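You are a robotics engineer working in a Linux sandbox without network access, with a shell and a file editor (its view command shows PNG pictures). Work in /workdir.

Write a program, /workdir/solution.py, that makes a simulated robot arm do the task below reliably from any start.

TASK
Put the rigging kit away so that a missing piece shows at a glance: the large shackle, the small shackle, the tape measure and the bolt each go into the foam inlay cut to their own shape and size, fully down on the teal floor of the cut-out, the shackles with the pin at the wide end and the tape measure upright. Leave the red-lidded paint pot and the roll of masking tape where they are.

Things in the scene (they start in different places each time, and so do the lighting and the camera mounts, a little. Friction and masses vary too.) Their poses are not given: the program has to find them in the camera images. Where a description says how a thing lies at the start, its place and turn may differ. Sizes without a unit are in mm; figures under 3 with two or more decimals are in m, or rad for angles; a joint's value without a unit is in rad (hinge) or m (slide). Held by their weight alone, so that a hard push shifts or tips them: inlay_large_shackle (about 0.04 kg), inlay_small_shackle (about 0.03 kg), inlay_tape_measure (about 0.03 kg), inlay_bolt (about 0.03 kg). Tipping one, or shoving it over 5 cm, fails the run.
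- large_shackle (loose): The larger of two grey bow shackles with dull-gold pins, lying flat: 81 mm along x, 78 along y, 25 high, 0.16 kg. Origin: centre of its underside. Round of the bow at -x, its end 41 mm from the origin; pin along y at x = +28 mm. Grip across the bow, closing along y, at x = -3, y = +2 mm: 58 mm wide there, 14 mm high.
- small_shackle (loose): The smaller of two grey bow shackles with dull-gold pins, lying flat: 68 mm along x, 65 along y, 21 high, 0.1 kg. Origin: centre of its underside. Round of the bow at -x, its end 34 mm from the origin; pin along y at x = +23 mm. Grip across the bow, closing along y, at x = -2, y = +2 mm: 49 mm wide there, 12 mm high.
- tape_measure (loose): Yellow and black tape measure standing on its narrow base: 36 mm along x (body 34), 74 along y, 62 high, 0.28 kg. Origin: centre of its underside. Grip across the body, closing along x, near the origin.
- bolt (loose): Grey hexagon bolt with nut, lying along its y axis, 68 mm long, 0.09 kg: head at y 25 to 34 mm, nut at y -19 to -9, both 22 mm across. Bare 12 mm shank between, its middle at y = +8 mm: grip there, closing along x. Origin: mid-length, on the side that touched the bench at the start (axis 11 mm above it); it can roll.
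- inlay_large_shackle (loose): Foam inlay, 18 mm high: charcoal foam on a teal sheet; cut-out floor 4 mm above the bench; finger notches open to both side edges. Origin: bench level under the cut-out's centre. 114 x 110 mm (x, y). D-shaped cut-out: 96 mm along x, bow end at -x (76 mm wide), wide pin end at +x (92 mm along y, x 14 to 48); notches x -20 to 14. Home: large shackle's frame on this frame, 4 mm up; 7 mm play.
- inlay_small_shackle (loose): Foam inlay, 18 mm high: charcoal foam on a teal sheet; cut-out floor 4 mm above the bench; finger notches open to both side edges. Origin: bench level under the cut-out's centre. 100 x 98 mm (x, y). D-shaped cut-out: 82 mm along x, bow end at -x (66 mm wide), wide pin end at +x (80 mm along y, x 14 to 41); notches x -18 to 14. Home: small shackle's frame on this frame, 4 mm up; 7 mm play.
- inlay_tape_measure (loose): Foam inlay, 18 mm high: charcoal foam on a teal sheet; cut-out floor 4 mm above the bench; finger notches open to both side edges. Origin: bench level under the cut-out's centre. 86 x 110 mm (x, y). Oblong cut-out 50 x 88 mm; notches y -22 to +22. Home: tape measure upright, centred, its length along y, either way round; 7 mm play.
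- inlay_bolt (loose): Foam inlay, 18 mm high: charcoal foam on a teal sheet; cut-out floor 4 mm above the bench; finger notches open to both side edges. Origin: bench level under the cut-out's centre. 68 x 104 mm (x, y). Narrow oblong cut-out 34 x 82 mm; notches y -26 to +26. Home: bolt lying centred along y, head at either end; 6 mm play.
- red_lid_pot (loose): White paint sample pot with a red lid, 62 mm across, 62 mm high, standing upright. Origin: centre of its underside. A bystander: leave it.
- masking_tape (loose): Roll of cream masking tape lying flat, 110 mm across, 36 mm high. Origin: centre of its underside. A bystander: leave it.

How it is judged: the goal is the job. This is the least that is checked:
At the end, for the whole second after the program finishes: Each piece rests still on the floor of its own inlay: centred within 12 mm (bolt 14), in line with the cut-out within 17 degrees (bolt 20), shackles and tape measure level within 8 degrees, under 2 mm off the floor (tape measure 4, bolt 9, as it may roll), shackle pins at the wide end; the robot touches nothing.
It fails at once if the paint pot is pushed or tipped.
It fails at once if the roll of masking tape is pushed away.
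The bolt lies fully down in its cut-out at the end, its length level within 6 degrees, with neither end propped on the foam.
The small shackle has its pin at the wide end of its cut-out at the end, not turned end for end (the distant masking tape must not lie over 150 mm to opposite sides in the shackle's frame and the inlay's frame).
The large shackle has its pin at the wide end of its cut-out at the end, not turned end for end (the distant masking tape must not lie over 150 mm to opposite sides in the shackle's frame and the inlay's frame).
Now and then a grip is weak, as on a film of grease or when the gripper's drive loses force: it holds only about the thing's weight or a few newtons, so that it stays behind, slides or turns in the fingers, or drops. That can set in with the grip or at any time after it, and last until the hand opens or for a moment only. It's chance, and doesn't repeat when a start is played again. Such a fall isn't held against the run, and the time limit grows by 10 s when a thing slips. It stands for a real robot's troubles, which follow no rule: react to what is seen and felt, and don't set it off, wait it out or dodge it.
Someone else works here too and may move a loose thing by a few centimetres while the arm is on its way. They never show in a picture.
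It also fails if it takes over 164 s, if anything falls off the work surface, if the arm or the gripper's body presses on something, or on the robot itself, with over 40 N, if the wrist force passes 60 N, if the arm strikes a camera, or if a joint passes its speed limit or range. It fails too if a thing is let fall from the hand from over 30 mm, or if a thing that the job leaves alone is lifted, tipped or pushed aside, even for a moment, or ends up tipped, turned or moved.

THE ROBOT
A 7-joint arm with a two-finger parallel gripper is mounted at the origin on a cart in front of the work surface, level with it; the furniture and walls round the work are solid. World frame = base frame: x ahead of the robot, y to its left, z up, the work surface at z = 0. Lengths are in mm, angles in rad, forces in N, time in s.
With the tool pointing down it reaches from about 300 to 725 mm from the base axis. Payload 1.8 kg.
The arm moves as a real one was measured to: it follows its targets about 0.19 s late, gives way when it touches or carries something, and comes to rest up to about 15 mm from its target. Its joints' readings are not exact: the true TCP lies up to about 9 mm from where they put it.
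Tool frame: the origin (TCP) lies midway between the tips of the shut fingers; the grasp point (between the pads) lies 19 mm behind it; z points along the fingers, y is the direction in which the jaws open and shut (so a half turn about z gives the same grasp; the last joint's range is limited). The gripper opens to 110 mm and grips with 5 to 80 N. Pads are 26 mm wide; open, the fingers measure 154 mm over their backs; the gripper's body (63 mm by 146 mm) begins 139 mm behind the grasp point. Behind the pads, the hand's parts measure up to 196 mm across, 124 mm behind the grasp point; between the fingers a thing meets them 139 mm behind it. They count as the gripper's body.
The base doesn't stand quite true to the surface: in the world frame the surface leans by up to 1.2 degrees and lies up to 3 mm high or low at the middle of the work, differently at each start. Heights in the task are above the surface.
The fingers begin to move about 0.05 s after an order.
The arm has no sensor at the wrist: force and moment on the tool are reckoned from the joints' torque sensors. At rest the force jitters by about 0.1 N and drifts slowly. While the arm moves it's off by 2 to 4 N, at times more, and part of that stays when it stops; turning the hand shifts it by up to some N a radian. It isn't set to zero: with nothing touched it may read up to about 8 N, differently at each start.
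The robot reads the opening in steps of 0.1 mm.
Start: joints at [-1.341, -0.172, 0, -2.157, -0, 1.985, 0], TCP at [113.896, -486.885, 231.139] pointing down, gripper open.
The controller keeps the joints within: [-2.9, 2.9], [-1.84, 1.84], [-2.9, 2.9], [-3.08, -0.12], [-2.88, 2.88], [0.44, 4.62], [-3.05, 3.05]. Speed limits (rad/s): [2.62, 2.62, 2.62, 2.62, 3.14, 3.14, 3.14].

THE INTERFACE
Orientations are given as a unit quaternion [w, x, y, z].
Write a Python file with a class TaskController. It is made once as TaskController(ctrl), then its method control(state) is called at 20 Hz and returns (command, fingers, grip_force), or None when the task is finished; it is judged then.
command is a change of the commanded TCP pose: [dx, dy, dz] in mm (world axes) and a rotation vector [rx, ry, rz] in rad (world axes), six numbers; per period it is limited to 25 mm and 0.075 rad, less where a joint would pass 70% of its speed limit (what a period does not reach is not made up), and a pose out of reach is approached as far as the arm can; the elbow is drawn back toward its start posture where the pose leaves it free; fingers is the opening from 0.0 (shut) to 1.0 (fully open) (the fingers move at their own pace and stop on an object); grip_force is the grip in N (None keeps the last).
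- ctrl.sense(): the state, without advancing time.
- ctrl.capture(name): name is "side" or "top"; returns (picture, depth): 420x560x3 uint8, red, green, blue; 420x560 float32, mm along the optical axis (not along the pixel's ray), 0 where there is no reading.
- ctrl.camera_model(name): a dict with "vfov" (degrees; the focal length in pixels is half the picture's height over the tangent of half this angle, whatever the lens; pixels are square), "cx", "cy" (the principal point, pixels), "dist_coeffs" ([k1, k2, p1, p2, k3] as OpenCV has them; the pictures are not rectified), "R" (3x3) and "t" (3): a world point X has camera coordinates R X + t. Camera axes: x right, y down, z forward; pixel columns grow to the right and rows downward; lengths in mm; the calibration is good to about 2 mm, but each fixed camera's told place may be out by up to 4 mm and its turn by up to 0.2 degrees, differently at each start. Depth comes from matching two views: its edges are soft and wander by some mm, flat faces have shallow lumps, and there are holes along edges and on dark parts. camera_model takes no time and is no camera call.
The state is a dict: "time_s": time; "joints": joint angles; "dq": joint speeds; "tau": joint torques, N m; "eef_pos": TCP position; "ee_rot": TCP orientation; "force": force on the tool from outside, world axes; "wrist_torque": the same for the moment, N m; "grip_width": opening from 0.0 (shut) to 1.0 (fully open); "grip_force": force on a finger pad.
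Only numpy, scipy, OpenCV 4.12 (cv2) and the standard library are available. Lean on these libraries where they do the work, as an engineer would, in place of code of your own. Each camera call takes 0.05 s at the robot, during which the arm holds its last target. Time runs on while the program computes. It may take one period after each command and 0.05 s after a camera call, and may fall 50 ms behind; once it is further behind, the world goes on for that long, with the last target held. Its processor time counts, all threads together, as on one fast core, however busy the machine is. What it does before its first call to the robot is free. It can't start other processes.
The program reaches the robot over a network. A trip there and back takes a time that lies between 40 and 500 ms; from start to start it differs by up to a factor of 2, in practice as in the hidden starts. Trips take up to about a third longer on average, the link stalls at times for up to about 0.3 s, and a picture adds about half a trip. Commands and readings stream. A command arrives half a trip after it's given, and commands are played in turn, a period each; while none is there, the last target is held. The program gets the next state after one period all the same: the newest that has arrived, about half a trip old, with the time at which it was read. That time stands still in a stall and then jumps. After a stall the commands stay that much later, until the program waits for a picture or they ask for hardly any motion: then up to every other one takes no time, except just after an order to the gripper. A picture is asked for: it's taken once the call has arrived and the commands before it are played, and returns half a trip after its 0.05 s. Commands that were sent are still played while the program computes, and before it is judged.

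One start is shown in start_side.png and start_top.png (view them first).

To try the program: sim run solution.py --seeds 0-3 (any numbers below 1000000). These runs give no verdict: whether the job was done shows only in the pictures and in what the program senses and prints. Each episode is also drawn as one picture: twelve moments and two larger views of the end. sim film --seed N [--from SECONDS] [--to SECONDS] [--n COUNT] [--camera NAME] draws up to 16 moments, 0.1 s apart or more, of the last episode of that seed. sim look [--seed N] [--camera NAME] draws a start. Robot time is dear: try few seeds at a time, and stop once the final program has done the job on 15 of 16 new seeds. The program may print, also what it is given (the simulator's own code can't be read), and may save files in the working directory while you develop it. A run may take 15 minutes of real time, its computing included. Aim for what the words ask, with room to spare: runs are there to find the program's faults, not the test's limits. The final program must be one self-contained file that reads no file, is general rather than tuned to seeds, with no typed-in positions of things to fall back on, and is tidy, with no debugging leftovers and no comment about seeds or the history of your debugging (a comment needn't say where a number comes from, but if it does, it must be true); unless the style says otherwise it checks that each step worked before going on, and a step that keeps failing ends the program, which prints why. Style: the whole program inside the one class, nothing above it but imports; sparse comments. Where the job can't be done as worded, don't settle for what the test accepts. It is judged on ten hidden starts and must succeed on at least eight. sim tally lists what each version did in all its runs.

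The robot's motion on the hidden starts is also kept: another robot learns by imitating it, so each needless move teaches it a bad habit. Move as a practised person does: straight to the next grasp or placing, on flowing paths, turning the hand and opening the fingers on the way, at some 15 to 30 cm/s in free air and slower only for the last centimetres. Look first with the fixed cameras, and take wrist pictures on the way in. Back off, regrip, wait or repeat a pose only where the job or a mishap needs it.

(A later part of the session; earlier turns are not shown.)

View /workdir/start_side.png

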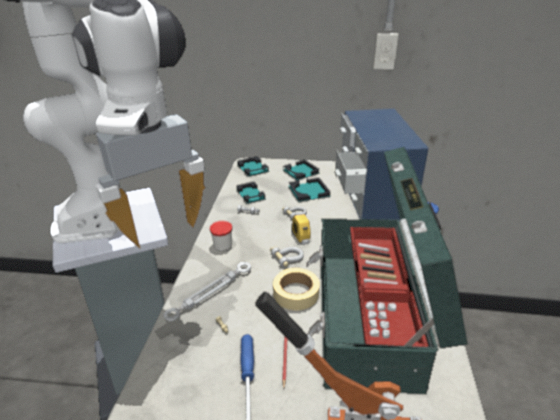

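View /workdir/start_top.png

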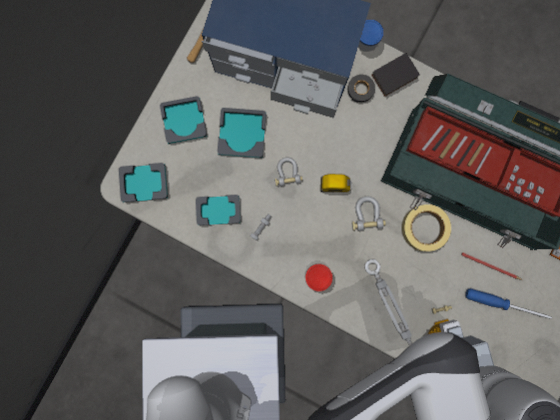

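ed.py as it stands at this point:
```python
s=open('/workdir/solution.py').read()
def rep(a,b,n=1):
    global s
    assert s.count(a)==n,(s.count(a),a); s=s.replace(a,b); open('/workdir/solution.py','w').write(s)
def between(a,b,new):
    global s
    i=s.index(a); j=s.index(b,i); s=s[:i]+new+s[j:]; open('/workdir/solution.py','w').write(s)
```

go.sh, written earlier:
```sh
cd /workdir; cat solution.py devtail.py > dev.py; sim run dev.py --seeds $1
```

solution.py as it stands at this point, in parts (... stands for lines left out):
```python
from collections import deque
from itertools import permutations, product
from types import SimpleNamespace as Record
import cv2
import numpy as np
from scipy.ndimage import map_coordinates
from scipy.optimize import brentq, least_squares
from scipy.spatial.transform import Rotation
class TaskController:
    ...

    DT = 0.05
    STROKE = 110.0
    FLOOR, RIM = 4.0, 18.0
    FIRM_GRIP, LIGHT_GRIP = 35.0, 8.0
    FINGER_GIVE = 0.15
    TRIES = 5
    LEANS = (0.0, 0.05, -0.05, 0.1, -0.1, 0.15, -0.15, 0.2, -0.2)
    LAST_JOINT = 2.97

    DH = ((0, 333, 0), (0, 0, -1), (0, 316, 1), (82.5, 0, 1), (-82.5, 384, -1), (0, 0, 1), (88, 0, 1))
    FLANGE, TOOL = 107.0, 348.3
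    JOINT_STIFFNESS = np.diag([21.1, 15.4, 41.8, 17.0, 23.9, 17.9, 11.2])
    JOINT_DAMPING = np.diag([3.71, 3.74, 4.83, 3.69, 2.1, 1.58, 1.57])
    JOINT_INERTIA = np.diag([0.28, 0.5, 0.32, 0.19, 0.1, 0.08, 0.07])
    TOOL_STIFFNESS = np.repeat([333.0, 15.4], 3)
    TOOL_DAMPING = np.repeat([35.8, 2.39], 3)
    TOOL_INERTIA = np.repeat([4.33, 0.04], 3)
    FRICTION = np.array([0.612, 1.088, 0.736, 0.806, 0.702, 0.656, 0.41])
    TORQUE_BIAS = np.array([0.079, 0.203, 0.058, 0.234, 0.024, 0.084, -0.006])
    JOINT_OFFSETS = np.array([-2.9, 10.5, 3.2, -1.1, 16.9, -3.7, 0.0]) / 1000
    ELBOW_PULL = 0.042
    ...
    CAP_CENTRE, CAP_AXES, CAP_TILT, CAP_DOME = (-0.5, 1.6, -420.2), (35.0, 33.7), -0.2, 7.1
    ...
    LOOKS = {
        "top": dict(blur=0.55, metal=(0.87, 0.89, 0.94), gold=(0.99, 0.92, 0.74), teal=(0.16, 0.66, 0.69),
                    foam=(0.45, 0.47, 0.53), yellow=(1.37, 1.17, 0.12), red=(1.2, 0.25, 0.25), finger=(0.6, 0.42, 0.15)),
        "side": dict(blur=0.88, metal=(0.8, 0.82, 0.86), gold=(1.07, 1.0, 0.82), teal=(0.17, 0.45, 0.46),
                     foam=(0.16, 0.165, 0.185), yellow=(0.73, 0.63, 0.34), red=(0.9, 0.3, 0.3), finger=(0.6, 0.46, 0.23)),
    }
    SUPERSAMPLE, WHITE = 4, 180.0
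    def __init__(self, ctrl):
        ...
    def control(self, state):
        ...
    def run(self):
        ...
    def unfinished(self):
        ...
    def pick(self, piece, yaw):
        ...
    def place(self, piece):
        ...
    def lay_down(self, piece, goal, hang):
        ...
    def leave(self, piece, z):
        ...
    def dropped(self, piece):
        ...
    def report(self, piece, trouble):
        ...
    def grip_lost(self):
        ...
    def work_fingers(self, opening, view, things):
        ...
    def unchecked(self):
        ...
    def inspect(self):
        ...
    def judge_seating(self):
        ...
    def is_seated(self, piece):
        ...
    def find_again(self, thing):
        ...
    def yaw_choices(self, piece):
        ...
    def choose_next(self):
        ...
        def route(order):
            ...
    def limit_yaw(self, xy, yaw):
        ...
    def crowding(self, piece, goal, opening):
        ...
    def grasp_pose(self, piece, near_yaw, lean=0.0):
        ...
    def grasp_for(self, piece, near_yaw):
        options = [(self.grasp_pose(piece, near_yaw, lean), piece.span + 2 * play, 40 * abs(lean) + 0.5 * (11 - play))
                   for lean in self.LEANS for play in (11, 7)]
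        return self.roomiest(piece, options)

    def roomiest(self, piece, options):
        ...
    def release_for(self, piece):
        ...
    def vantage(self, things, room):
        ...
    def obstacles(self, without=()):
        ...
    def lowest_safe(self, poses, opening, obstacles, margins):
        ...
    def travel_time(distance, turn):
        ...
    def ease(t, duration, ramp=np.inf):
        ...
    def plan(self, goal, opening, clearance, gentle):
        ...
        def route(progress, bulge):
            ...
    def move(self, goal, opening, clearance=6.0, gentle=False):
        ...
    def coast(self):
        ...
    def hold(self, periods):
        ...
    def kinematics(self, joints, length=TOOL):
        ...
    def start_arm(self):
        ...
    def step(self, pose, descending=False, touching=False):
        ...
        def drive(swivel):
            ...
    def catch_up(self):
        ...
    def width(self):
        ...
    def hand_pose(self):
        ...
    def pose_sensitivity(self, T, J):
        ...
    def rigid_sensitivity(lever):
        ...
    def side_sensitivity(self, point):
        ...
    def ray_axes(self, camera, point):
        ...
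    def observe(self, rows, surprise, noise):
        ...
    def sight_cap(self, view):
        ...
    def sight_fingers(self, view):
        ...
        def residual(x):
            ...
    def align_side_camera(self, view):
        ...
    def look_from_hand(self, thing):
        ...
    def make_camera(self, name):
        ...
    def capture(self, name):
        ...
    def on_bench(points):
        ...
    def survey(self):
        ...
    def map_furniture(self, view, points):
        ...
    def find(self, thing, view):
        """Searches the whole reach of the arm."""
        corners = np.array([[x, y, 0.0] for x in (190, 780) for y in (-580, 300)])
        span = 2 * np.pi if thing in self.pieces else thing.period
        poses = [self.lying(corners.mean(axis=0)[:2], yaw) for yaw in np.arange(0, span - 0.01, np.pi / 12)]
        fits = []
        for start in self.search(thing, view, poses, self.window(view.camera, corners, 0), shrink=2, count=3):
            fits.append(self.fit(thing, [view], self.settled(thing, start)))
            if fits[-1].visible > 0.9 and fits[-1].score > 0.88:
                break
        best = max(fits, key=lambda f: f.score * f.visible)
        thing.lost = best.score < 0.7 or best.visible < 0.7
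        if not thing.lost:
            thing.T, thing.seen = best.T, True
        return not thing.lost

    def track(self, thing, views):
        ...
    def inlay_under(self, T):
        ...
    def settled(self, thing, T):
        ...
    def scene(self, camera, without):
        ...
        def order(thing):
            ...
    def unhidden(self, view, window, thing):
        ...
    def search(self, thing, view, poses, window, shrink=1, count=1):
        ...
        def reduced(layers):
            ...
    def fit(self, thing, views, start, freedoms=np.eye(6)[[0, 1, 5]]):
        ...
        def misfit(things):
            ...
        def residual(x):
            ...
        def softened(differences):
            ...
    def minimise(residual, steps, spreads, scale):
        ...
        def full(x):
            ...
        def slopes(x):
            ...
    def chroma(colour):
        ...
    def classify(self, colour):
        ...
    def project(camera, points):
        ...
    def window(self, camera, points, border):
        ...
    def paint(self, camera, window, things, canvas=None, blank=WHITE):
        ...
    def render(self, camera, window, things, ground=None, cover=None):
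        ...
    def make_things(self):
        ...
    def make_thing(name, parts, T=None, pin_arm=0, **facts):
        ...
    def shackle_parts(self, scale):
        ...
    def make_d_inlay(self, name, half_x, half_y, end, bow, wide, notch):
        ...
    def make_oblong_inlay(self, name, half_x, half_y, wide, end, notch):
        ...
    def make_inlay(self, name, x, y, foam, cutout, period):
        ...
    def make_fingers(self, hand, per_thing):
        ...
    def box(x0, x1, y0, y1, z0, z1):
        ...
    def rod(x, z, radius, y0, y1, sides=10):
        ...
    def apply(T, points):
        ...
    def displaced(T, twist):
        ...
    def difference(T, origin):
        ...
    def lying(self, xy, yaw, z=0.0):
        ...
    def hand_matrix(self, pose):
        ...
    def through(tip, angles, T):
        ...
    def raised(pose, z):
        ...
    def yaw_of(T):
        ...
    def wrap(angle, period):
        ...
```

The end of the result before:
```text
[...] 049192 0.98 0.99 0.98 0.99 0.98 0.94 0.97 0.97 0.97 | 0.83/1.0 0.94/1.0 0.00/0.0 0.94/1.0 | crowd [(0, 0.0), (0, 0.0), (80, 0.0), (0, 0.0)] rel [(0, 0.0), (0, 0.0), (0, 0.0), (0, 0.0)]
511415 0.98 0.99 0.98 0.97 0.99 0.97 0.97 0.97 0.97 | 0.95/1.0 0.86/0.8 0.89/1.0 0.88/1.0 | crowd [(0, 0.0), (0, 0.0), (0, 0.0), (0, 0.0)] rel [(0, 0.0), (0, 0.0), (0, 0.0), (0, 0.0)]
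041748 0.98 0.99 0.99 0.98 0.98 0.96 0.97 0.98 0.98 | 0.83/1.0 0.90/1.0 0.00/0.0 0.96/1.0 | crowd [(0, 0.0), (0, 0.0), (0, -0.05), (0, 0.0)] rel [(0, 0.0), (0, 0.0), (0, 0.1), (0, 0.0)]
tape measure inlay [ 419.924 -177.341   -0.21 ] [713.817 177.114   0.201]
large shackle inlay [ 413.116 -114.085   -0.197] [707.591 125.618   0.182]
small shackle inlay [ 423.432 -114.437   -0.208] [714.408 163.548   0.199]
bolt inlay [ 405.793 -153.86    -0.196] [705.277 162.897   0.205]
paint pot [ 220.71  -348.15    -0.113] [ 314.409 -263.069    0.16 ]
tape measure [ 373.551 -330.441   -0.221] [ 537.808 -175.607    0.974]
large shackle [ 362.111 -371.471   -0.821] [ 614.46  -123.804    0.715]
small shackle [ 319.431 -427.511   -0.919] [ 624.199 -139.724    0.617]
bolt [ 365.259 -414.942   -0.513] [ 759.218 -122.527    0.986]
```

```bash
cd /workdir && cat > off3.py <<'E'
exec(open('off2.py').read().split('ims=[]')[0])
ims=[]
for key in sys.argv[1:]:
    fn=glob.glob('data/[gh]_*%s*'%key)[0]
    d=pickle.load(open(fn,'rb')); c=T(C(d)); c.sc=[]; c.state=d['state']; c.start_arm(); c.survey()
    print(c.sc,[p.T[:2,3].round() for p in c.pieces])
    im=cv2.resize(d['top'][0][0][...,::-1],None,fx=3,fy=3,interpolation=cv2.INTER_CUBIC)
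    for th in c.things:
        uv=c.project(c.cameras['top'],c.apply(th.T,th.points))*3+1; cv2.polylines(im,[cv2.convexHull(np.int32(uv*16))],True,(0,0,255),1,cv2.LINE_AA,4)
    for u in c.project(c.cameras['top'],c.furniture)*3+1: cv2.circle(im,tuple(map(int,u)),1,(0,255,0))
    for p in c.pieces:
        f=c.furniture; n=np.linalg.norm(f[:,:2]-p.T[:2,3],axis=1)<60
        if n.any(): print(p.name,f[n].round()[:40].tolist())
    ims.append(im[250:1050,600:1500])
cv2.imwrite('a.png',np.hstack(ims))
E
python off3.py 992966 049192
```

View /workdir/a.png

```text
['0.99', '0.99', '0.99', '0.98', '0.98', '0.97', '0.97', '0.97', '0.90'] [array([ 518., -191.]), array([ 522., -337.]), array([ 385., -202.]), array([ 759., -123.])]
bolt [[713.0, -155.0, 33.0], [725.0, -167.0, 201.0], [725.0, -161.0, 209.0], [725.0, -155.0, 209.0], [725.0, -149.0, 209.0], [725.0, -143.0, 203.0], [731.0, -173.0, 235.0], [731.0, -167.0, 224.0], [731.0, -143.0, 212.0], [731.0, -137.0, 212.0], [731.0, -131.0, 212.0], [731.0, -125.0, 209.0], [737.0, -167.0, 234.0], [737.0, -161.0, 229.0], [737.0, -125.0, 214.0], [737.0, -119.0, 216.0], [737.0, -113.0, 216.0], [737.0, -107.0, 216.0], [737.0, -101.0, 212.0], [737.0, -95.0, 206.0], [737.0, -89.0, 200.0], [743.0, -161.0, 231.0], [743.0, -155.0, 231.0], [743.0, -149.0, 226.0], [743.0, -95.0, 213.0], [743.0, -89.0, 209.0], [743.0, -83.0, 204.0], [749.0, -149.0, 236.0], [749.0, -143.0, 234.0], [749.0, -137.0, 230.0], [749.0, -131.0, 228.0], [749.0, -125.0, 228.0], [749.0, -83.0, 214.0], [749.0, -77.0, 197.0], [755.0, -125.0, 236.0], [755.0, -119.0, 229.0], [755.0, -113.0, 228.0], [755.0, -83.0, 214.0], [755.0, -77.0, 210.0], [755.0, -71.0, 210.0]]
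['0.98', '0.99', '0.98', '0.99', '0.98', '0.94', '0.97', '0.97', '0.97'] [array([ 387., -319.]), array([ 613., -124.]), array([ 619., -294.]), array([ 456., -293.])]
small shackle [[647.0, -299.0, 144.0], [647.0, -293.0, 150.0], [647.0, -287.0, 153.0], [647.0, -281.0, 153.0], [647.0, -275.0, 153.0], [647.0, -269.0, 146.0], [647.0, -263.0, 143.0], [653.0, -305.0, 133.0], [653.0, -299.0, 144.0], [653.0, -263.0, 147.0], [653.0, -257.0, 147.0], [653.0, -251.0, 139.0], [653.0, -245.0, 138.0], [659.0, -305.0, 133.0], [659.0, -293.0, 150.0], [659.0, -287.0, 153.0], [659.0, -281.0, 153.0], [665.0, -305.0, 133.0], [665.0, -299.0, 138.0], [665.0, -293.0, 139.0], [665.0, -287.0, 140.0], [665.0, -281.0, 144.0], [665.0, -275.0, 144.0], [665.0, -269.0, 147.0], [665.0, -263.0, 147.0], [671.0, -305.0, 125.0], [671.0, -299.0, 125.0], [677.0, -305.0, 112.0], [677.0, -293.0, 124.0], [677.0, -287.0, 124.0], [677.0, -281.0, 124.0]]
```

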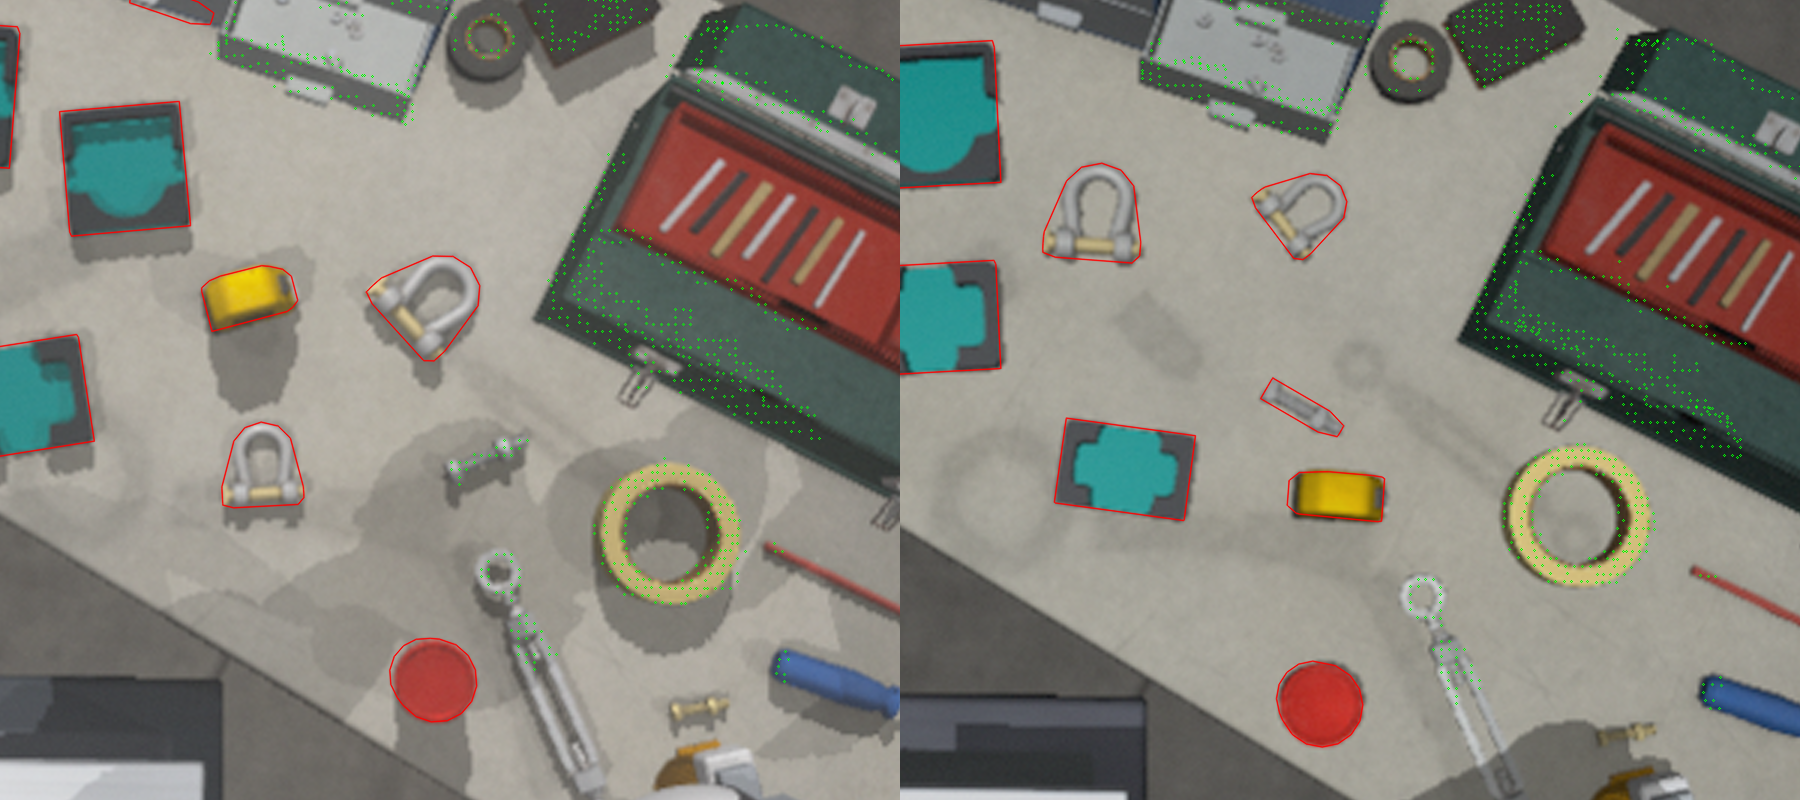

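```bash
cd /workdir && cat > off4.py <<'E'
exec(open('off2.py').read().split('ims=[]')[0])
for key in ('049192','605911','601287'):
    fn=glob.glob('data/[gh]_*%s*'%key)[0]
    d=pickle.load(open(fn,'rb')); c=T(C(d)); c.sc=[]; c.state=d['state']; c.start_arm(); c.survey()
    p=c.pieces[2]; print(p.T[:2,3],c.yaw_of(p.T))
    for roll in (0,.06,-.06):
      for y0 in (0,3.14):
        r=[]
        for lean in np.arange(-.6,.61,.1):
            g=c.grasp_pose(p,y0,lean); g[5]=roll; r.append(round(c.crowding(p,g,p.span+14)))
        print(roll,y0,r)
fn=glob.glob('data/[gh]_*992966*')[0]
d=pickle.load(open(fn,'rb')); c=T(C(d)); c.sc=[]; c.state=d['state']; c.start_arm(); c.survey(); v=c.capture('top'); p=c.pieces[3]
w=c.window(v.camera,c.apply(p.T,p.points),2); print(v.depth[w].round(), v.colour[w].mean(2).round(1))
E
python off4.py
```

```text
[ 619.468 -293.965] 2.222743741330718
0 0 [0, 0, 8, 48, 80, 80, 80, 80, 80, 80, 80, 80, 48]
0 3.14 [48, 80, 80, 80, 80, 80, 80, 80, 80, 48, 8, 0, 0]
0.06 0 [0, 0, 8, 24, 48, 80, 80, 80, 80, 80, 80, 80, 48]
0.06 3.14 [80, 80, 80, 80, 80, 80, 80, 80, 80, 80, 24, 0, 0]
-0.06 0 [0, 0, 24, 80, 80, 80, 80, 80, 80, 80, 80, 80, 80]
-0.06 3.14 [48, 80, 80, 80, 80, 80, 80, 80, 48, 24, 8, 0, 0]
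[ 593.981 -381.957] 2.5243238872036557
0 0 [21, 24, 24, 8, 8, 19, 48, 80, 80, 80, 80, 80, 80]
0 3.14 [80, 80, 80, 80, 80, 48, 23, 8, 0, 8, 8, 7, 0]
0.06 0 [24, 49, 48, 24, 8, 45, 48, 80, 80, 80, 80, 80, 80]
0.06 3.14 [80, 80, 80, 80, 48, 24, 8, 5, 0, 0, 0, 0, 0]
-0.06 0 [5, 6, 7, 0, 3, 8, 24, 80, 80, 80, 80, 80, 80]
-0.06 3.14 [80, 80, 80, 80, 80, 48, 48, 8, 11, 24, 25, 24, 0]
[ 618.327 -217.903] -2.747002014279531
0 0 [0, 0, 0, 0, 0, 24, 48, 80, 80, 80, 80, 80, 80]
0 3.14 [80, 80, 80, 80, 80, 12, 0, 0, 0, 0, 0, 0, 0]
0.06 0 [0, 0, 0, 0, 0, 24, 80, 80, 80, 80, 80, 80, 80]
0.06 3.14 [80, 80, 80, 80, 80, 24, 0, 0, 0, 0, 0, 0, 0]
-0.06 0 [0, 0, 0, 0, 0, 8, 48, 80, 80, 80, 80, 80, 80]
-0.06 3.14 [80, 80, 80, 80, 80, 12, 0, 0, 0, 0, 0, 0, 0]
[[1332. 1336. 1340. 1337. 1326. 1330. 1335. 1336. 1332.    0. 1326. 1321. 1322. 1318. 1310. 1307. 1304. 1295. 1291. 1293. 1281. 1275. 1272. 1269. 1262. 1252.    0.    0.    0.    0.    0. 1245.
  1239. 1247.]
 [1348. 1344. 1342. 1344. 1344. 1346. 1343. 1338. 1338. 1333. 1336. 1332. 1326. 1330. 1319. 1311. 1315. 1308. 1299. 1296. 1292. 1282. 1279. 1275. 1272. 1266. 1265. 1262. 1254. 1258. 1257. 1254.
  1255. 1260.]
 [1348. 1351. 1348. 1349. 1351. 1343. 1354. 1348. 1345. 1339. 1346. 1341. 1338. 1338. 1330. 1321. 1321. 1313. 1305. 1303. 1299. 1291. 1290. 1282. 1283. 1273. 1276. 1273. 1271. 1267. 1266. 1267.
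  1263. 1269.]
 [1349. 1352. 1348. 1351. 1356. 1357. 1355. 1355. 1354. 1351. 1351. 1347. 1342. 1338. 1342. 1334. 1327. 1320. 1314. 1315. 1309. 1301. 1300. 1291. 1288. 1284. 1280. 1281. 1280. 1275. 1278. 1277.
  1274. 1277.]
 [1353. 1358. 1351. 1356. 1356. 1357. 1356. 1352. 1349. 1352. 1356. 1354. 1354. 1347. 1346. 1346. 1334. 1331. 1326. 1319. 1309. 1316. 1303. 1296. 1304. 1297. 1286. 1291. 1290. 1286. 1288. 1281.
  1285. 1284.]
 [1357. 1358. 1358. 1354. 1355. 1360. 1358. 1355. 1352. 1356. 1358. 1355. 1359. 1354. 1353. 1345. 1344. 1340. 1337. 1333. 1325. 1320. 1319. 1312. 1309. 1309. 1302. 1297. 1301. 1293. 1292. 1292.
  1296. 1286.]
 [1363. 1357. 1364. 1361. 1359. 1358. 1361. 1360. 1360. 1358. 1356. 1360. 1358. 1357. 1354. 1357. 1353. 1347. 1341. 1338. 1338. 1323. 1326. 1319. 1318. 1311. 1317. 1311. 1307. 1309. 1307. 1301.
  1303. 1305.]
 [1362. 1363. 1364. 1365. 1369. 1365. 1367. 1361. 1361. 1364. 1366. 1363. 1362. 1368. 1367. 1363. 1361. 1353. 1348. 1350. 1347. 1336. 1335. 1327. 1328. 1324. 1321. 1323. 1317. 1316. 1312. 1313.
  1306. 1309.]
 [1371. 1380. 1375. 1372. 1376. 1371. 1372. 1373. 1368. 1365. 1360. 1371. 1372. 1377. 1372. 1370. 1369. 1364. 1360. 1358. 1354. 1346. 1343. 1342. 1339. 1330. 1333. 1327. 1327. 1324. 1317. 1318.
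  1320. 1312.]
 [1380. 1384. 1376. 1374. 1377. 1377. 1379. 1380. 1374. 1375. 1376. 1372. 1378. 1376. 1378. 1374. 1370. 1370. 1368. 1364. 1359. 1359. 1356. 1348. 1350. 1347. 1344. 1338. 1332. 1337. 1332. 1329.
  1325. 1323.]
 [1390. 1386. 1388. 1385. 1380. 1381.    0. 1383.    0.    0. 1381.    0. 1383. 1384. 1383. 1377. 1379. 1381. 1377. 1368. 1368. 1369. 1367. 1361. 1360. 1355. 1354. 1351. 1349. 1342. 1344. 1337.
  1335. 1328.]
 [1394. 1393. 1386.    0. 1391. 1386. 1384. 1384.    0.    0.    0. 1390. 1386. 1392. 1386. 1388. 1392. 1390. 1386. 1378. 1382. 1372. 1371. 1369. 1360. 1364. 1363. 1360. 1349. 1348. 1348. 1343.
  1345. 1340.]
 [1393. 1392. 1400. 1390. 1395. 1395. 1389. 1388. 1388. 1386.    0. 1386. 1390. 1391. 1395. 1396. 1390. 1396. 1383. 1390. 1388. 1380. 1384. 1376. 1378. 1371. 1368. 1368. 1364. 1363. 1356. 1348.
  1348. 1345.]
 [1399. 1397. 1399. 1396. 1399. 1398. 1395. 1392. 1393. 1391. 1388. 1391. 1386. 1395. 1396. 1396. 1395. 1392. 1398. 1387. 1396. 1394. 1388. 1387. 1385. 1379. 1374. 1371. 1375. 1369. 1364. 1351.
  1352. 1350.]
 [1393. 1396. 1400. 1394. 1397. 1398. 1394. 1388. 1395. 1397. 1399. 1398. 1397. 1400. 1398. 1393. 1402. 1399. 1395. 1390. 1394. 1395. 1396. 1393. 1385. 1387. 1386. 1378. 1374. 1373. 1369. 1360.
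  1360. 1343.]
 [1399. 1399. 1396. 1396. 1395. 1395. 1400. 1392. 1389. 1396. 1396. 1392. 1401. 1392. 1397. 1401. 1395. 1398. 1400. 1402. 1399. 1398. 1402. 1395. 1398. 1392. 1388. 1384. 1380. 1379. 1378. 1369.
  1361. 1352.]
 [1397. 1400. 1394. 1396. 1389. 1393. 1395. 1394. 1395. 1394. 1392. 1395. 1390. 1399. 1389. 1397. 1401. 1400. 1397. 1400. 1403. 1397. 1394. 1398. 1402. 1401. 1392. 1396. 1392. 1383. 1381. 1371.
  1366. 1348.]
 [1391. 1398. 1397. 1398. 1397. 1396. 1394. 1397. 1396. 1391. 1395. 1399. 1392. 1389. 1404. 1396. 1398. 1398. 1402. 1399. 1403. 1406. 1404. 1399. 1404. 1401. 1400. 1392. 1390. 1390. 1386. 1374.
  1365. 1350.]
 [1394. 1395. 1397. 1393. 1397. 1393. 1395. 1390. 1401. 1391. 1398. 1388. 1393. 1394. 1396. 1399. 1399. 1403. 1402. 1401. 1401. 1406. 1402. 1399. 1397. 1403. 1400. 1395. 1393. 1387. 1383. 1373.
  1357.    0.]
 [1394. 1396. 1403. 1396. 1396. 1398. 1399. 1390. 1399. 1396. 1396. 1398. 1394. 1393. 1399. 1399. 1401. 1402. 1398. 1398. 1407. 1404. 1400. 1410. 1405. 1402. 1399. 1399. 1395. 1389. 1381. 1365.
  1354.    0.]] [[0.6 0.6 0.6 0.6 0.6 0.6 0.6 0.6 0.6 0.6 0.6 0.6 0.6 0.6 0.6 0.7 0.8 0.8 0.8 0.8 0.8 0.7 0.6 0.6 0.6 0.6 0.6 0.6 0.6 0.6 0.6 0.6 0.6 0.6]
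 [0.6 0.6 0.6 0.6 0.6 0.6 0.6 0.6 0.6 0.6 0.6 0.6 0.6 0.6 0.7 0.6 0.6 0.6 0.6 0.8 0.9 0.8 0.8 0.8 0.8 0.6 0.6 0.6 0.6 0.6 0.6 0.6 0.6 0.6]
 [0.9 0.8 0.7 0.6 0.6 0.6 0.6 0.6 0.6 0.6 0.6 0.6 0.6 0.6 0.6 0.6 0.6 0.6 0.6 0.6 0.6 0.6 0.8 0.9 0.8 0.8 0.8 0.7 0.6 0.6 0.6 0.6 0.6 0.6]
 [1.2 1.1 1.  0.9 0.9 0.8 0.7 0.6 0.6 0.6 0.6 0.6 0.6 0.6 0.6 0.6 0.6 0.6 0.6 0.6 0.6 0.6 0.6 0.6 0.6 0.8 0.9 0.8 0.8 0.8 0.7 0.6 0.6 0.6]
 [1.2 1.2 1.2 1.2 1.2 1.1 1.  0.9 0.8 0.8 0.6 0.6 0.6 0.6 0.6 0.6 0.6 0.6 0.6 0.6 0.6 0.6 0.6 0.6 0.6 0.6 0.6 0.6 0.8 0.9 0.8 0.8 0.8 0.8]
 [1.2 1.2 1.2 1.2 1.2 1.2 1.2 1.2 1.1 1.1 0.9 0.9 0.8 0.6 0.6 0.6 0.6 0.6 0.6 0.6 0.6 0.6 0.6 0.6 0.6 0.6 0.6 0.6 0.6 0.6 0.6 0.8 0.9 0.8]
 [1.1 1.2 1.2 1.2 1.2 1.2 1.2 1.2 1.2 1.2 1.2 1.2 1.  0.8 0.6 0.6 0.6 0.6 0.6 0.6 0.6 0.6 0.6 0.6 0.6 0.6 0.6 0.6 0.6 0.6 0.6 0.6 0.6 0.7]
 [0.9 1.  1.1 1.1 1.2 1.2 1.2 1.2 1.2 1.2 1.2 1.2 1.2 0.9 0.6 0.6 0.6 0.6 0.6 0.6 0.6 0.6 0.6 0.6 0.6 0.6 0.6 0.6 0.6 0.6 0.6 0.6 0.6 0.6]
 [0.8 0.7 0.8 0.9 1.  1.1 1.1 1.2 1.2 1.2 1.2 1.2 1.1 0.9 0.6 0.6 0.6 0.6 0.6 0.6 0.6 0.6 0.6 0.6 0.6 0.6 0.6 0.6 0.6 0.6 0.6 0.6 0.6 0.6]
 [0.9 0.8 0.9 0.9 0.8 0.8 0.9 1.  1.1 1.1 1.2 1.2 0.9 0.7 0.6 0.6 0.6 0.6 0.6 0.6 0.6 0.6 0.6 0.6 0.6 0.6 0.6 0.6 0.6 0.6 0.6 0.6 0.6 0.6]
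 [1.1 1.  1.  0.9 0.9 0.9 0.9 0.7 0.8 0.9 1.  0.9 0.7 0.6 0.6 0.6 0.6 0.6 0.6 0.6 0.6 0.6 0.6 0.6 0.6 0.6 0.6 0.6 0.6 0.6 0.6 0.6 0.6 0.6]
 [1.1 1.1 1.1 1.1 1.1 1.1 1.  0.8 0.9 0.9 0.8 0.6 0.6 0.6 0.6 0.6 0.6 0.6 0.6 0.6 0.6 0.6 0.6 0.6 0.6 0.6 0.6 0.6 0.6 0.6 0.6 0.6 0.6 0.6]
 [1.  1.  1.1 1.1 1.1 1.1 1.1 1.1 1.1 0.9 0.8 0.8 0.8 0.8 0.8 0.7 0.6 0.6 0.6 0.6 0.6 0.6 0.6 0.6 0.6 0.6 0.6 0.6 0.6 0.6 0.6 0.6 0.6 0.6]
 [1.1 1.1 1.1 1.1 1.1 1.1 1.1 1.1 1.1 1.  1.  1.  1.  1.  1.  0.9 0.8 0.8 0.7 0.6 0.6 0.6 0.6 0.6 0.6 0.6 0.6 0.6 0.6 0.6 0.6 0.6 0.6 0.6]
 [1.1 1.1 1.1 1.1 1.1 1.1 1.1 1.1 1.1 1.  1.1 1.  1.1 1.1 1.  1.  1.  1.  0.9 0.8 0.8 0.7 0.6 0.6 0.6 0.6 0.6 0.6 0.6 0.6 0.6 0.6 0.6 0.6]
 [1.1 1.1 1.1 1.1 1.1 1.1 1.1 1.1 1.1 1.1 1.1 1.1 1.1 1.1 1.1 1.1 1.1 1.  1.1 1.  1.  0.9 0.8 0.8 0.7 0.6 0.6 0.6 0.6 0.6 0.6 0.6 0.6 0.6]
 [1.1 1.1 1.1 1.1 1.1 1.1 1.1 1.1 1.1 1.1 1.1 1.1 1.1 1.1 1.1 1.1 1.1 1.1 1.1 1.  1.  1.  1.  1.  0.9 0.8 0.8 0.7 0.6 0.6 0.6 0.6 0.6 0.6]
 [1.1 1.1 1.1 1.1 1.1 1.1 1.1 1.1 1.1 1.1 1.1 1.1 1.1 1.1 1.1 1.1 1.1 1.1 1.1 1.1 1.  1.  1.  1.  1.  1.  1.  0.9 0.8 0.8 0.7 0.6 0.6 0.6]
 [1.1 1.1 1.1 1.1 1.1 1.1 1.1 1.1 1.1 1.1 1.1 1.1 1.1 1.1 1.1 1.1 1.1 1.1 1.1 1.1 1.1 1.1 1.1 1.1 1.  1.  1.  1.  1.  1.  0.9 0.8 0.8 0.7]
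 [1.1 1.1 1.1 1.1 1.1 1.1 1.1 1.1 1.1 1.1 1.1 1.1 1.1 1.1 1.1 1.1 1.1 1.1 1.1 1.1 1.1 1.1 1.1 1.1 1.1 1.1 1.  1.  1.  1.  1.  1.  1.  0.9]]
```

```bash
cd /workdir && cat > e2.py <<'E'
from ed import *
rep("    LEANS = (0.0, 0.05, -0.05, 0.1, -0.1, 0.15, -0.15, 0.2, -0.2)\n","    LEANS = (0.0, 0.05, -0.05, 0.1, -0.1, 0.15, -0.15, 0.2, -0.2)\n    STEEP_LEANS = (0.3, -0.3, 0.4, -0.4, 0.5, -0.5)\n")
rep("for lean in self.LEANS for play in (11, 7)]","for lean in self.LEANS + self.STEEP_LEANS for play in (11, 7)]")
rep("shrink=2, count=3)","shrink=2, count=4)")
rep("fits[-1].score > 0.88","fits[-1].score > 0.935")
E
python e2.py; export OMP_NUM_THREADS=1; python off2.py 2>&1 | cut -c1-230 | grep -E "992966|049192|605911|601287|863817|XX|bolt"; grep -rh -B3 -A1 -E "049192|605911|992966" /tmp/bash_jobs.*/*/stdout | grep -v crowd | head -30; ls -lt --time-style=full-iso data/h_* | awk '{print $7,$9}' | tac | cat -n | grep -E "049192|605911|992966"; cat grab.py
```

```text
601287 0.98 0.98 0.99 0.99 0.99 0.95 0.96 0.97 0.97 | 0.84/1.0 0.92/1.0 0.91/0.9 0.92/1.0 | crowd [(0, 0.0), (0, 0.0), (0, -0.2), (0, 0.0)] rel [(0, 0.0), (0, 0.0), (0, 0.2), (0, 0.0)]
605911 0.98 0.99 0.98 0.98 0.98 0.97 0.97 0.97 0.97 | 0.94/1.0 0.93/1.0 0.00/0.0 0.91/1.0 | crowd [(0, 0.0), (0, 0.0), (8, -0.2), (0, 0.0)] rel [(0, 0.0), (0, 0.0), (0, -0.2), (0, 0.0)]
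863817 0.99 0.99 0.99 0.98 0.99 0.97 0.96 0.92 0.96 | 0.98/1.0 0.95/1.0 0.95/1.0 0.96/1.0 | crowd [(0, 0.0), (0, 0.0), (0, 0.0), (0, 0.0)] rel [(0, 0.0), (0, 0.0), (0, 0.0), (0, 0.0)]
992966 0.99 0.99 0.99 0.98 0.98 0.97 0.97 0.97 0.97 | 0.96/1.0 0.94/0.8 0.94/1.0 0.94/1.0 | crowd [(0, 0.0), (0, 0.0), (0, 0.0), (0, 0.0)] rel [(0, 0.0), (0, 0.0), (0, 0.0), (0, 0.0)]
049192 0.98 0.99 0.98 0.99 0.98 0.94 0.97 0.97 0.97 | 0.83/1.0 0.94/1.0 0.00/0.0 0.94/1.0 | crowd [(0, 0.0), (0, 0.0), (0, -0.5), (0, 0.0)] rel [(0, 0.0), (0, 0.0), (0, -0.65), (0, 0.0)]
bolt inlay [ 405.793 -153.86    -0.196] [705.277 162.897   0.205]
bolt [ 365.259 -414.942   -0.513] [ 604.349 -160.095    0.986]
bolt inlay [ 405.793 -153.86    -0.196] [705.277 162.897   0.205]
    12	07:49:40.089950692 data/h_1799221780089605911.pkl
    18	07:49:57.761583947 data/h_1799221797760992966.pkl
    30	07:50:34.711327773 data/h_1799221834711049192.pkl
import numpy as np, pickle, time, os
class TaskController:
    def __init__(s, ctrl):
        s.c=ctrl
        d={}
        st=ctrl.sense()
        for n in ("top","side"):
            d[n]=[ctrl.capture(n) for _ in range(1)]; d[n+"_m"]=ctrl.camera_model(n)

        d["state"]=st
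        pickle.dump(d,open("/workdir/data/h_%d.pkl"%(time.time_ns()),"wb"))
    def control(s,state):
        return None
```

```bash
cd /workdir && export OMP_NUM_THREADS=1 && bash go.sh 36-39; bash go.sh 16-19
```

```text
seed 36: ran (43.13 s, 0.7 s of it while the program computed)
  peaks (forces smoothed over 0.04 s; joint_speed as a share of its limit): {'wrist_N': 5.95, 'joint_speed': 0.56}
  printed:
    SEAT tape measure True off [3.6 1.1] 0.7 deg
    SEAT small shackle True off [ 3.4 -3.3] -2.9 deg
    SEAT large shackle True off [ 2.6 -1.8] -0.6 deg
    SEAT bolt True off [6.1 2.2] 3.0 deg
    All four pieces are seated in their inlays.
    log 012602 errors [-4.4  9.1  5.1 -3.1 17.6 -2.   0. ]
seed 37: stopped at 41.63 s: the arm or the gripper's body pressed on something with over 40 N (arm wrist2 on wall_x0_c0) (41.63 s, 0.62 s of it while the program computed)
  peaks (forces smoothed over 0.04 s; joint_speed as a share of its limit): {'wrist_N': 6.35, 'joint_speed': 0.58}
  printed:
    16.3 s, large shackle: slipped out of the fingers
    SEAT tape measure True off [ 3.3 -0.3] -0.2 deg
    SEAT large shackle False off [ -88.2 -134.6] 171.2 deg
    17.9 s, large shackle: not seated
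    SEAT large shackle True off [ 2.2 -2.3] 0.0 deg
seed 38: ran (41.73 s, 0.64 s of it while the program computed)
  peaks (forces smoothed over 0.04 s; joint_speed as a share of its limit): {'wrist_N': 4.3, 'joint_speed': 0.59}; upsets: ['large_shackle was moved 34 mm at 2.5 s']
  printed:
    SEAT tape measure True off [3.8 0.4] 0.6 deg
    SEAT large shackle True off [ 0.1 -1.2] -0.2 deg
    SEAT bolt True off [ 4.8 -2. ] -1.4 deg
    SEAT small shackle True off [ 4.2 -1.5] -1.2 deg
    All four pieces are seated in their inlays.
    log 466427 errors [-2.6  7.8  2.9 -1.7 17.9 -2.4  0. ]
seed 39: ran (50.73 s, 0.62 s of it while the program computed)
  peaks (forces smoothed over 0.04 s; joint_speed as a share of its limit): {'wrist_N': 6.95, 'joint_speed': 0.51}
  printed:
    SEAT bolt True off [-0.7 -1.3] 1.1 deg
    16.0 s, large shackle: slipped out of the fingers
    SEAT large shackle False off [134.8 -98.8] -162.6 deg
    17.6 s, large shackle: not seated
    35.2 s, tape measure: stopped 13 mm above the floor
    SEAT tape measure True off [-0.1 -1.2] -0.3 deg
    SEAT large shackle True off [-0.5 -3. ] -0.7 deg
    SEAT small shackle True off [ 2.4 -1.6] -1.0 deg
    All four pieces are seated in their inlays.
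    log 568790 errors [-0.6  5.9  2.1 -4.4 23.1 -0.1 -0. ]
seed 36 drawn, picture: /workdir/pics/film_61_36.png
seed 37 drawn, picture: /workdir/pics/film_61_37.png
seed 38 drawn, picture: /workdir/pics/film_61_38.png
seed 39 drawn, picture: /workdir/pics/film_61_39.png
4 run
seed 16: ran (48.88 s, 0.92 s of it while the program computed)
  peaks (forces smoothed over 0.04 s; joint_speed as a share of its limit): {'wrist_N': 6.52, 'joint_speed': 0.51}; upsets: ['large_shackle was moved 20 mm at 2.5 s']
  printed:
    SEAT bolt False off [-8.2 -2.6] -3.6 deg
    15.7 s, bolt: not seated
    SEAT small shackle True off [ 4.6 -2.2] -2.9 deg
    SEAT large shackle True off [ 1.7 -1.4] -2.6 deg
    SEAT tape measure True off [3.8 1.9] 0.9 deg
    SEAT bolt True off [ 1.2 -0.7] -0.5 deg
    All four pieces are seated in their inlays.
    log 976637 errors [ 0.4  5.6 -0.7 -3.2 15.  -6.4  0. ]
seed 17: ran (44.3 s, 0.68 s of it while the program computed)
  peaks (forces smoothed over 0.04 s; joint_speed as a share of its limit): {'wrist_N': 8.33, 'joint_speed': 0.58}
  printed:
    SEAT small shackle True off [ 4.2 -1.9] -1.3 deg
    SEAT tape measure True off [ 5.5 -1.2] 1.2 deg
    SEAT bolt True off [ 5.8 -1.7] 0.6 deg
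    SEAT large shackle True off [ 4.6 -1. ] 0.5 deg
    All four pieces are seated in their inlays.
    log 451453 errors [-2.2  9.2  1.4 -2.2 15.1 -2.4 -0. ]
seed 18: ran (45.03 s, 0.7 s of it while the program computed)
  peaks (forces smoothed over 0.04 s; joint_speed as a share of its limit): {'wrist_N': 13.68, 'joint_speed': 0.5}; upsets: ['large_shackle was moved 35 mm at 3.3 s']
  printed:
    SEAT tape measure True off [4.8 0.3] 0.7 deg
    SEAT bolt True off [3.4 1.7] 0.1 deg
    SEAT large shackle True off [ 4.7 -2.1] -1.5 deg
    SEAT small shackle True off [4.9 2. ] 1.1 deg
    All four pieces are seated in their inlays.
    log 922243 errors [-3.1  9.4  5.9 -3.1 13.7 -4.9  0. ]
seed 19: ran (44.78 s, 1.17 s of it while the program computed)
  peaks (forces smoothed over 0.04 s; joint_speed as a share of its limit): {'wrist_N': 3.71, 'joint_speed': 0.52}
  printed:
    SEAT bolt True off [-4.  -0.9] 1.2 deg
    SEAT small shackle True off [-0.1 -1.2] -0.1 deg
    SEAT tape measure True off [2.5 1.2] 1.9 deg
    SEAT large shackle True off [ 2.9 -0.7] 0.2 deg
    All four pieces are seated in their inlays.
    log 270519 errors [-1.4  9.   2.1 -2.4 19.3 -2.  -0. ]
seed 16 drawn, picture: /workdir/pics/film_65_16.png
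seed 17 drawn, picture: /workdir/pics/film_65_17.png
seed 18 drawn, picture: /workdir/pics/film_65_18.png
seed 19 drawn, picture: /workdir/pics/film_65_19.png
4 run
```

```bash
cd /workdir && sim film --seed 37 --from 33 --to 41.6 --n 8; ls -t pics | head -3; cat data/r_976637.txt | head -50; grep -n -A14 -B8 "3[45]\.[0-9] .*gentle" data/r_568790.txt
```

View /workdir/pics/film_61_37.png

```text
picture: /workdir/pics/part_1_37.png
part_1_37.png
film_65_19.png
film_65_18.png
  0.5 move [ 376.58 -206.65   48.     -0.98    0.      0.  ] open 44 {'clearance': 22}
  3.7   side: hand err [ 2.5  0.4 -2.6  3.8  2.   1.2] w 44.0 gf 0.0 F [ 2.4 -0.5  2.5]
  4.0   top: hand err [ 3.   1.1 -3.4  5.1  2.5  1.8] w 44.0 gf 0.0 F [ 2.8 -0.9  3.3]
  4.0     obs [0.4 2.2 1.2]
  4.0     obs [0.5 1.4]
  4.0     fit bolt                 side+top d [-0.4 -1.3  0. ] [ 0.  0. -0.] sc 0.90 vis 0.95
  4.0 move [ 376.58 -206.65    0.5    -0.98    0.      0.  ] open 44 {'gentle': True}
  5.5   top: hand err [ 1.5 -1.2 -1.3 -1.6 -0.4  0.5] w 44.2 gf 1.4 F [ 2.5 -0.7  6. ]
  5.5     obs [0.8]
  5.5     obs [-0.4  1.  -1.4]
  5.6     fit bolt inlay           top      d [0.1 0.1 0. ] [ 0.    0.   -0.01] sc 0.98 vis 1.00
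  5.8 move [704.15  61.7   46.    -1.36   0.     0.  ] open 0 {'clearance': 36}
  8.6   side: hand err [ 0.6 -1.1  0.1 -4.   0.9 -2.9] w 13.6 gf 35.0 F [0.  0.4 0.9]
  8.8   top: hand err [ 0.9 -0.7  0.3 -2.9  0.6  0.2] w 13.6 gf 35.0 F [-0.1  0.2  1. ]
  8.8     obs [-1.2 -2.2  0.7]
  8.8     fit bolt inlay           side+top d [0.9 0.2 0. ] [ 0.    0.   -0.02] sc 0.94 vis 0.99
  8.8 move [704.15  61.7    4.    -1.36   0.     0.  ] open 0 {'gentle': True}
 10.3   top: hand err [ 2.9  0.4  0.7  0.2 -4.2  0.2] w 13.8 gf 35.9 F [ 0.3 -0.4  4.1]
 10.4     obs [-0.6 -0.9 -1.9]
 10.4     fit tape measure         top      d [ 0.1 -0.1  0. ] [0. 0. 0.] sc 0.97 vis 1.00
 10.5     fit large shackle        top      d [ 4.7 -2.   0. ] [ 0.    0.   -0.06] sc 0.45 vis 1.00
 10.5     fit large shackle        top      d [ 0.6 -1.   0. ] [ 0.  0. -0.] sc 0.95 vis 1.00
 10.5     fit small shackle        top      d [0.1 0.  0. ] [0. 0. 0.] sc 0.97 vis 1.00
 10.6 move [ 586.69 -366.15   48.     -0.56    0.      0.  ] open 63 {'clearance': 22}
 13.5   side: hand err [-0.1 -1.7 -1.1 -2.7  2.2  0.3] w 63.0 gf 0.0 F [5.5 1.3 3.4]
 13.8   top: hand err [ 0.5 -2.  -1.1 -3.1  1.6  0.4] w 63.0 gf 0.0 F [5.1 1.1 3.2]
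 13.8     obs [ 1.6 -0.9  0.3]
 13.8     obs [ -0.5 -16.7]
 13.8     fit small shackle        side+top d [0. 0. 0.] [0. 0. 0.] sc 0.00 vis 0.00
 13.8 move [ 586.69 -366.15    0.5    -0.56    0.      0.  ] open 63 {'gentle': True}
 15.4   top: hand err [ 2.5 -1.3  0.3  1.1 -4.4 -1.4] w 63.2 gf 0.9 F [3.3 1.6 2.8]
 15.4     obs [-0.8]
 15.5     obs [ 0.8 -0.5 -0.8]
 15.5     fit small shackle inlay  top      d [0.1 0.  0. ] [ 0.  0. -0.] sc 0.99 vis 1.00
 15.6     fit bolt inlay           top      d [0.9 0.1 0. ] [ 0.  0. -0.] sc 0.94 vis 0.89
 15.6     fit bolt                 top      d [-9.5 -4.5  0. ] [ 0.    0.   -0.07] sc 0.86 vis 1.00
 15.7 SEAT bolt False off [-8.2 -2.6] -3.6 deg
 15.8 move [588.99 -94.45  52.97  -3.     0.     0.  ] open 0 {'clearance': 42}
 19.0   side: hand err [ 1.2  1.8 -1.8  1.   1.5 -0.7] w 48.3 gf 35.0 F [-2.8  3.6  1.1]
 19.0     fit small shackle inlay  side     d [ 0.5 -0.1  0. ] [0.   0.   0.01] sc 0.87 vis 0.76
 19.0 move [588.99 -94.45   4.97  -3.     0.     0.  ] open 0 {'gentle': True}
 20.6   top: hand err [ 3.5 -0.1  0.6  0.4 -4.  -0.9] w 48.4 gf 35.3 F [-1.   1.7  1.6]
 20.6     obs [ 1.2 -0.1  0.1]
 20.7     fit tape measure         top      d [-0. -0.  0.] [0. 0. 0.] sc 0.97 vis 1.00
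 20.8     fit large shackle        top      d [ 0.  -0.1  0. ] [0. 0. 0.] sc 0.95 vis 1.00
 20.8     fit bolt                 top      d [0.  0.2 0. ] [0. 0. 0.] sc 0.86 vis 1.00
 20.9 move [ 416.2  -343.74   48.     -3.24    0.      0.  ] open 80 {'clearance': 22}
 23.2   side: hand err [-0.6  1.4 -3.6  2.5  1.2  1.8] w 80.0 gf 0.0 F [-1.6  4.3  3.5]
 23.2     obs [1.3 1.8]
 23.2     fit large shackle        side     d [-0.5 -0.4  0. ] [ 0.  0. -0.] sc 0.91 vis 0.83
```

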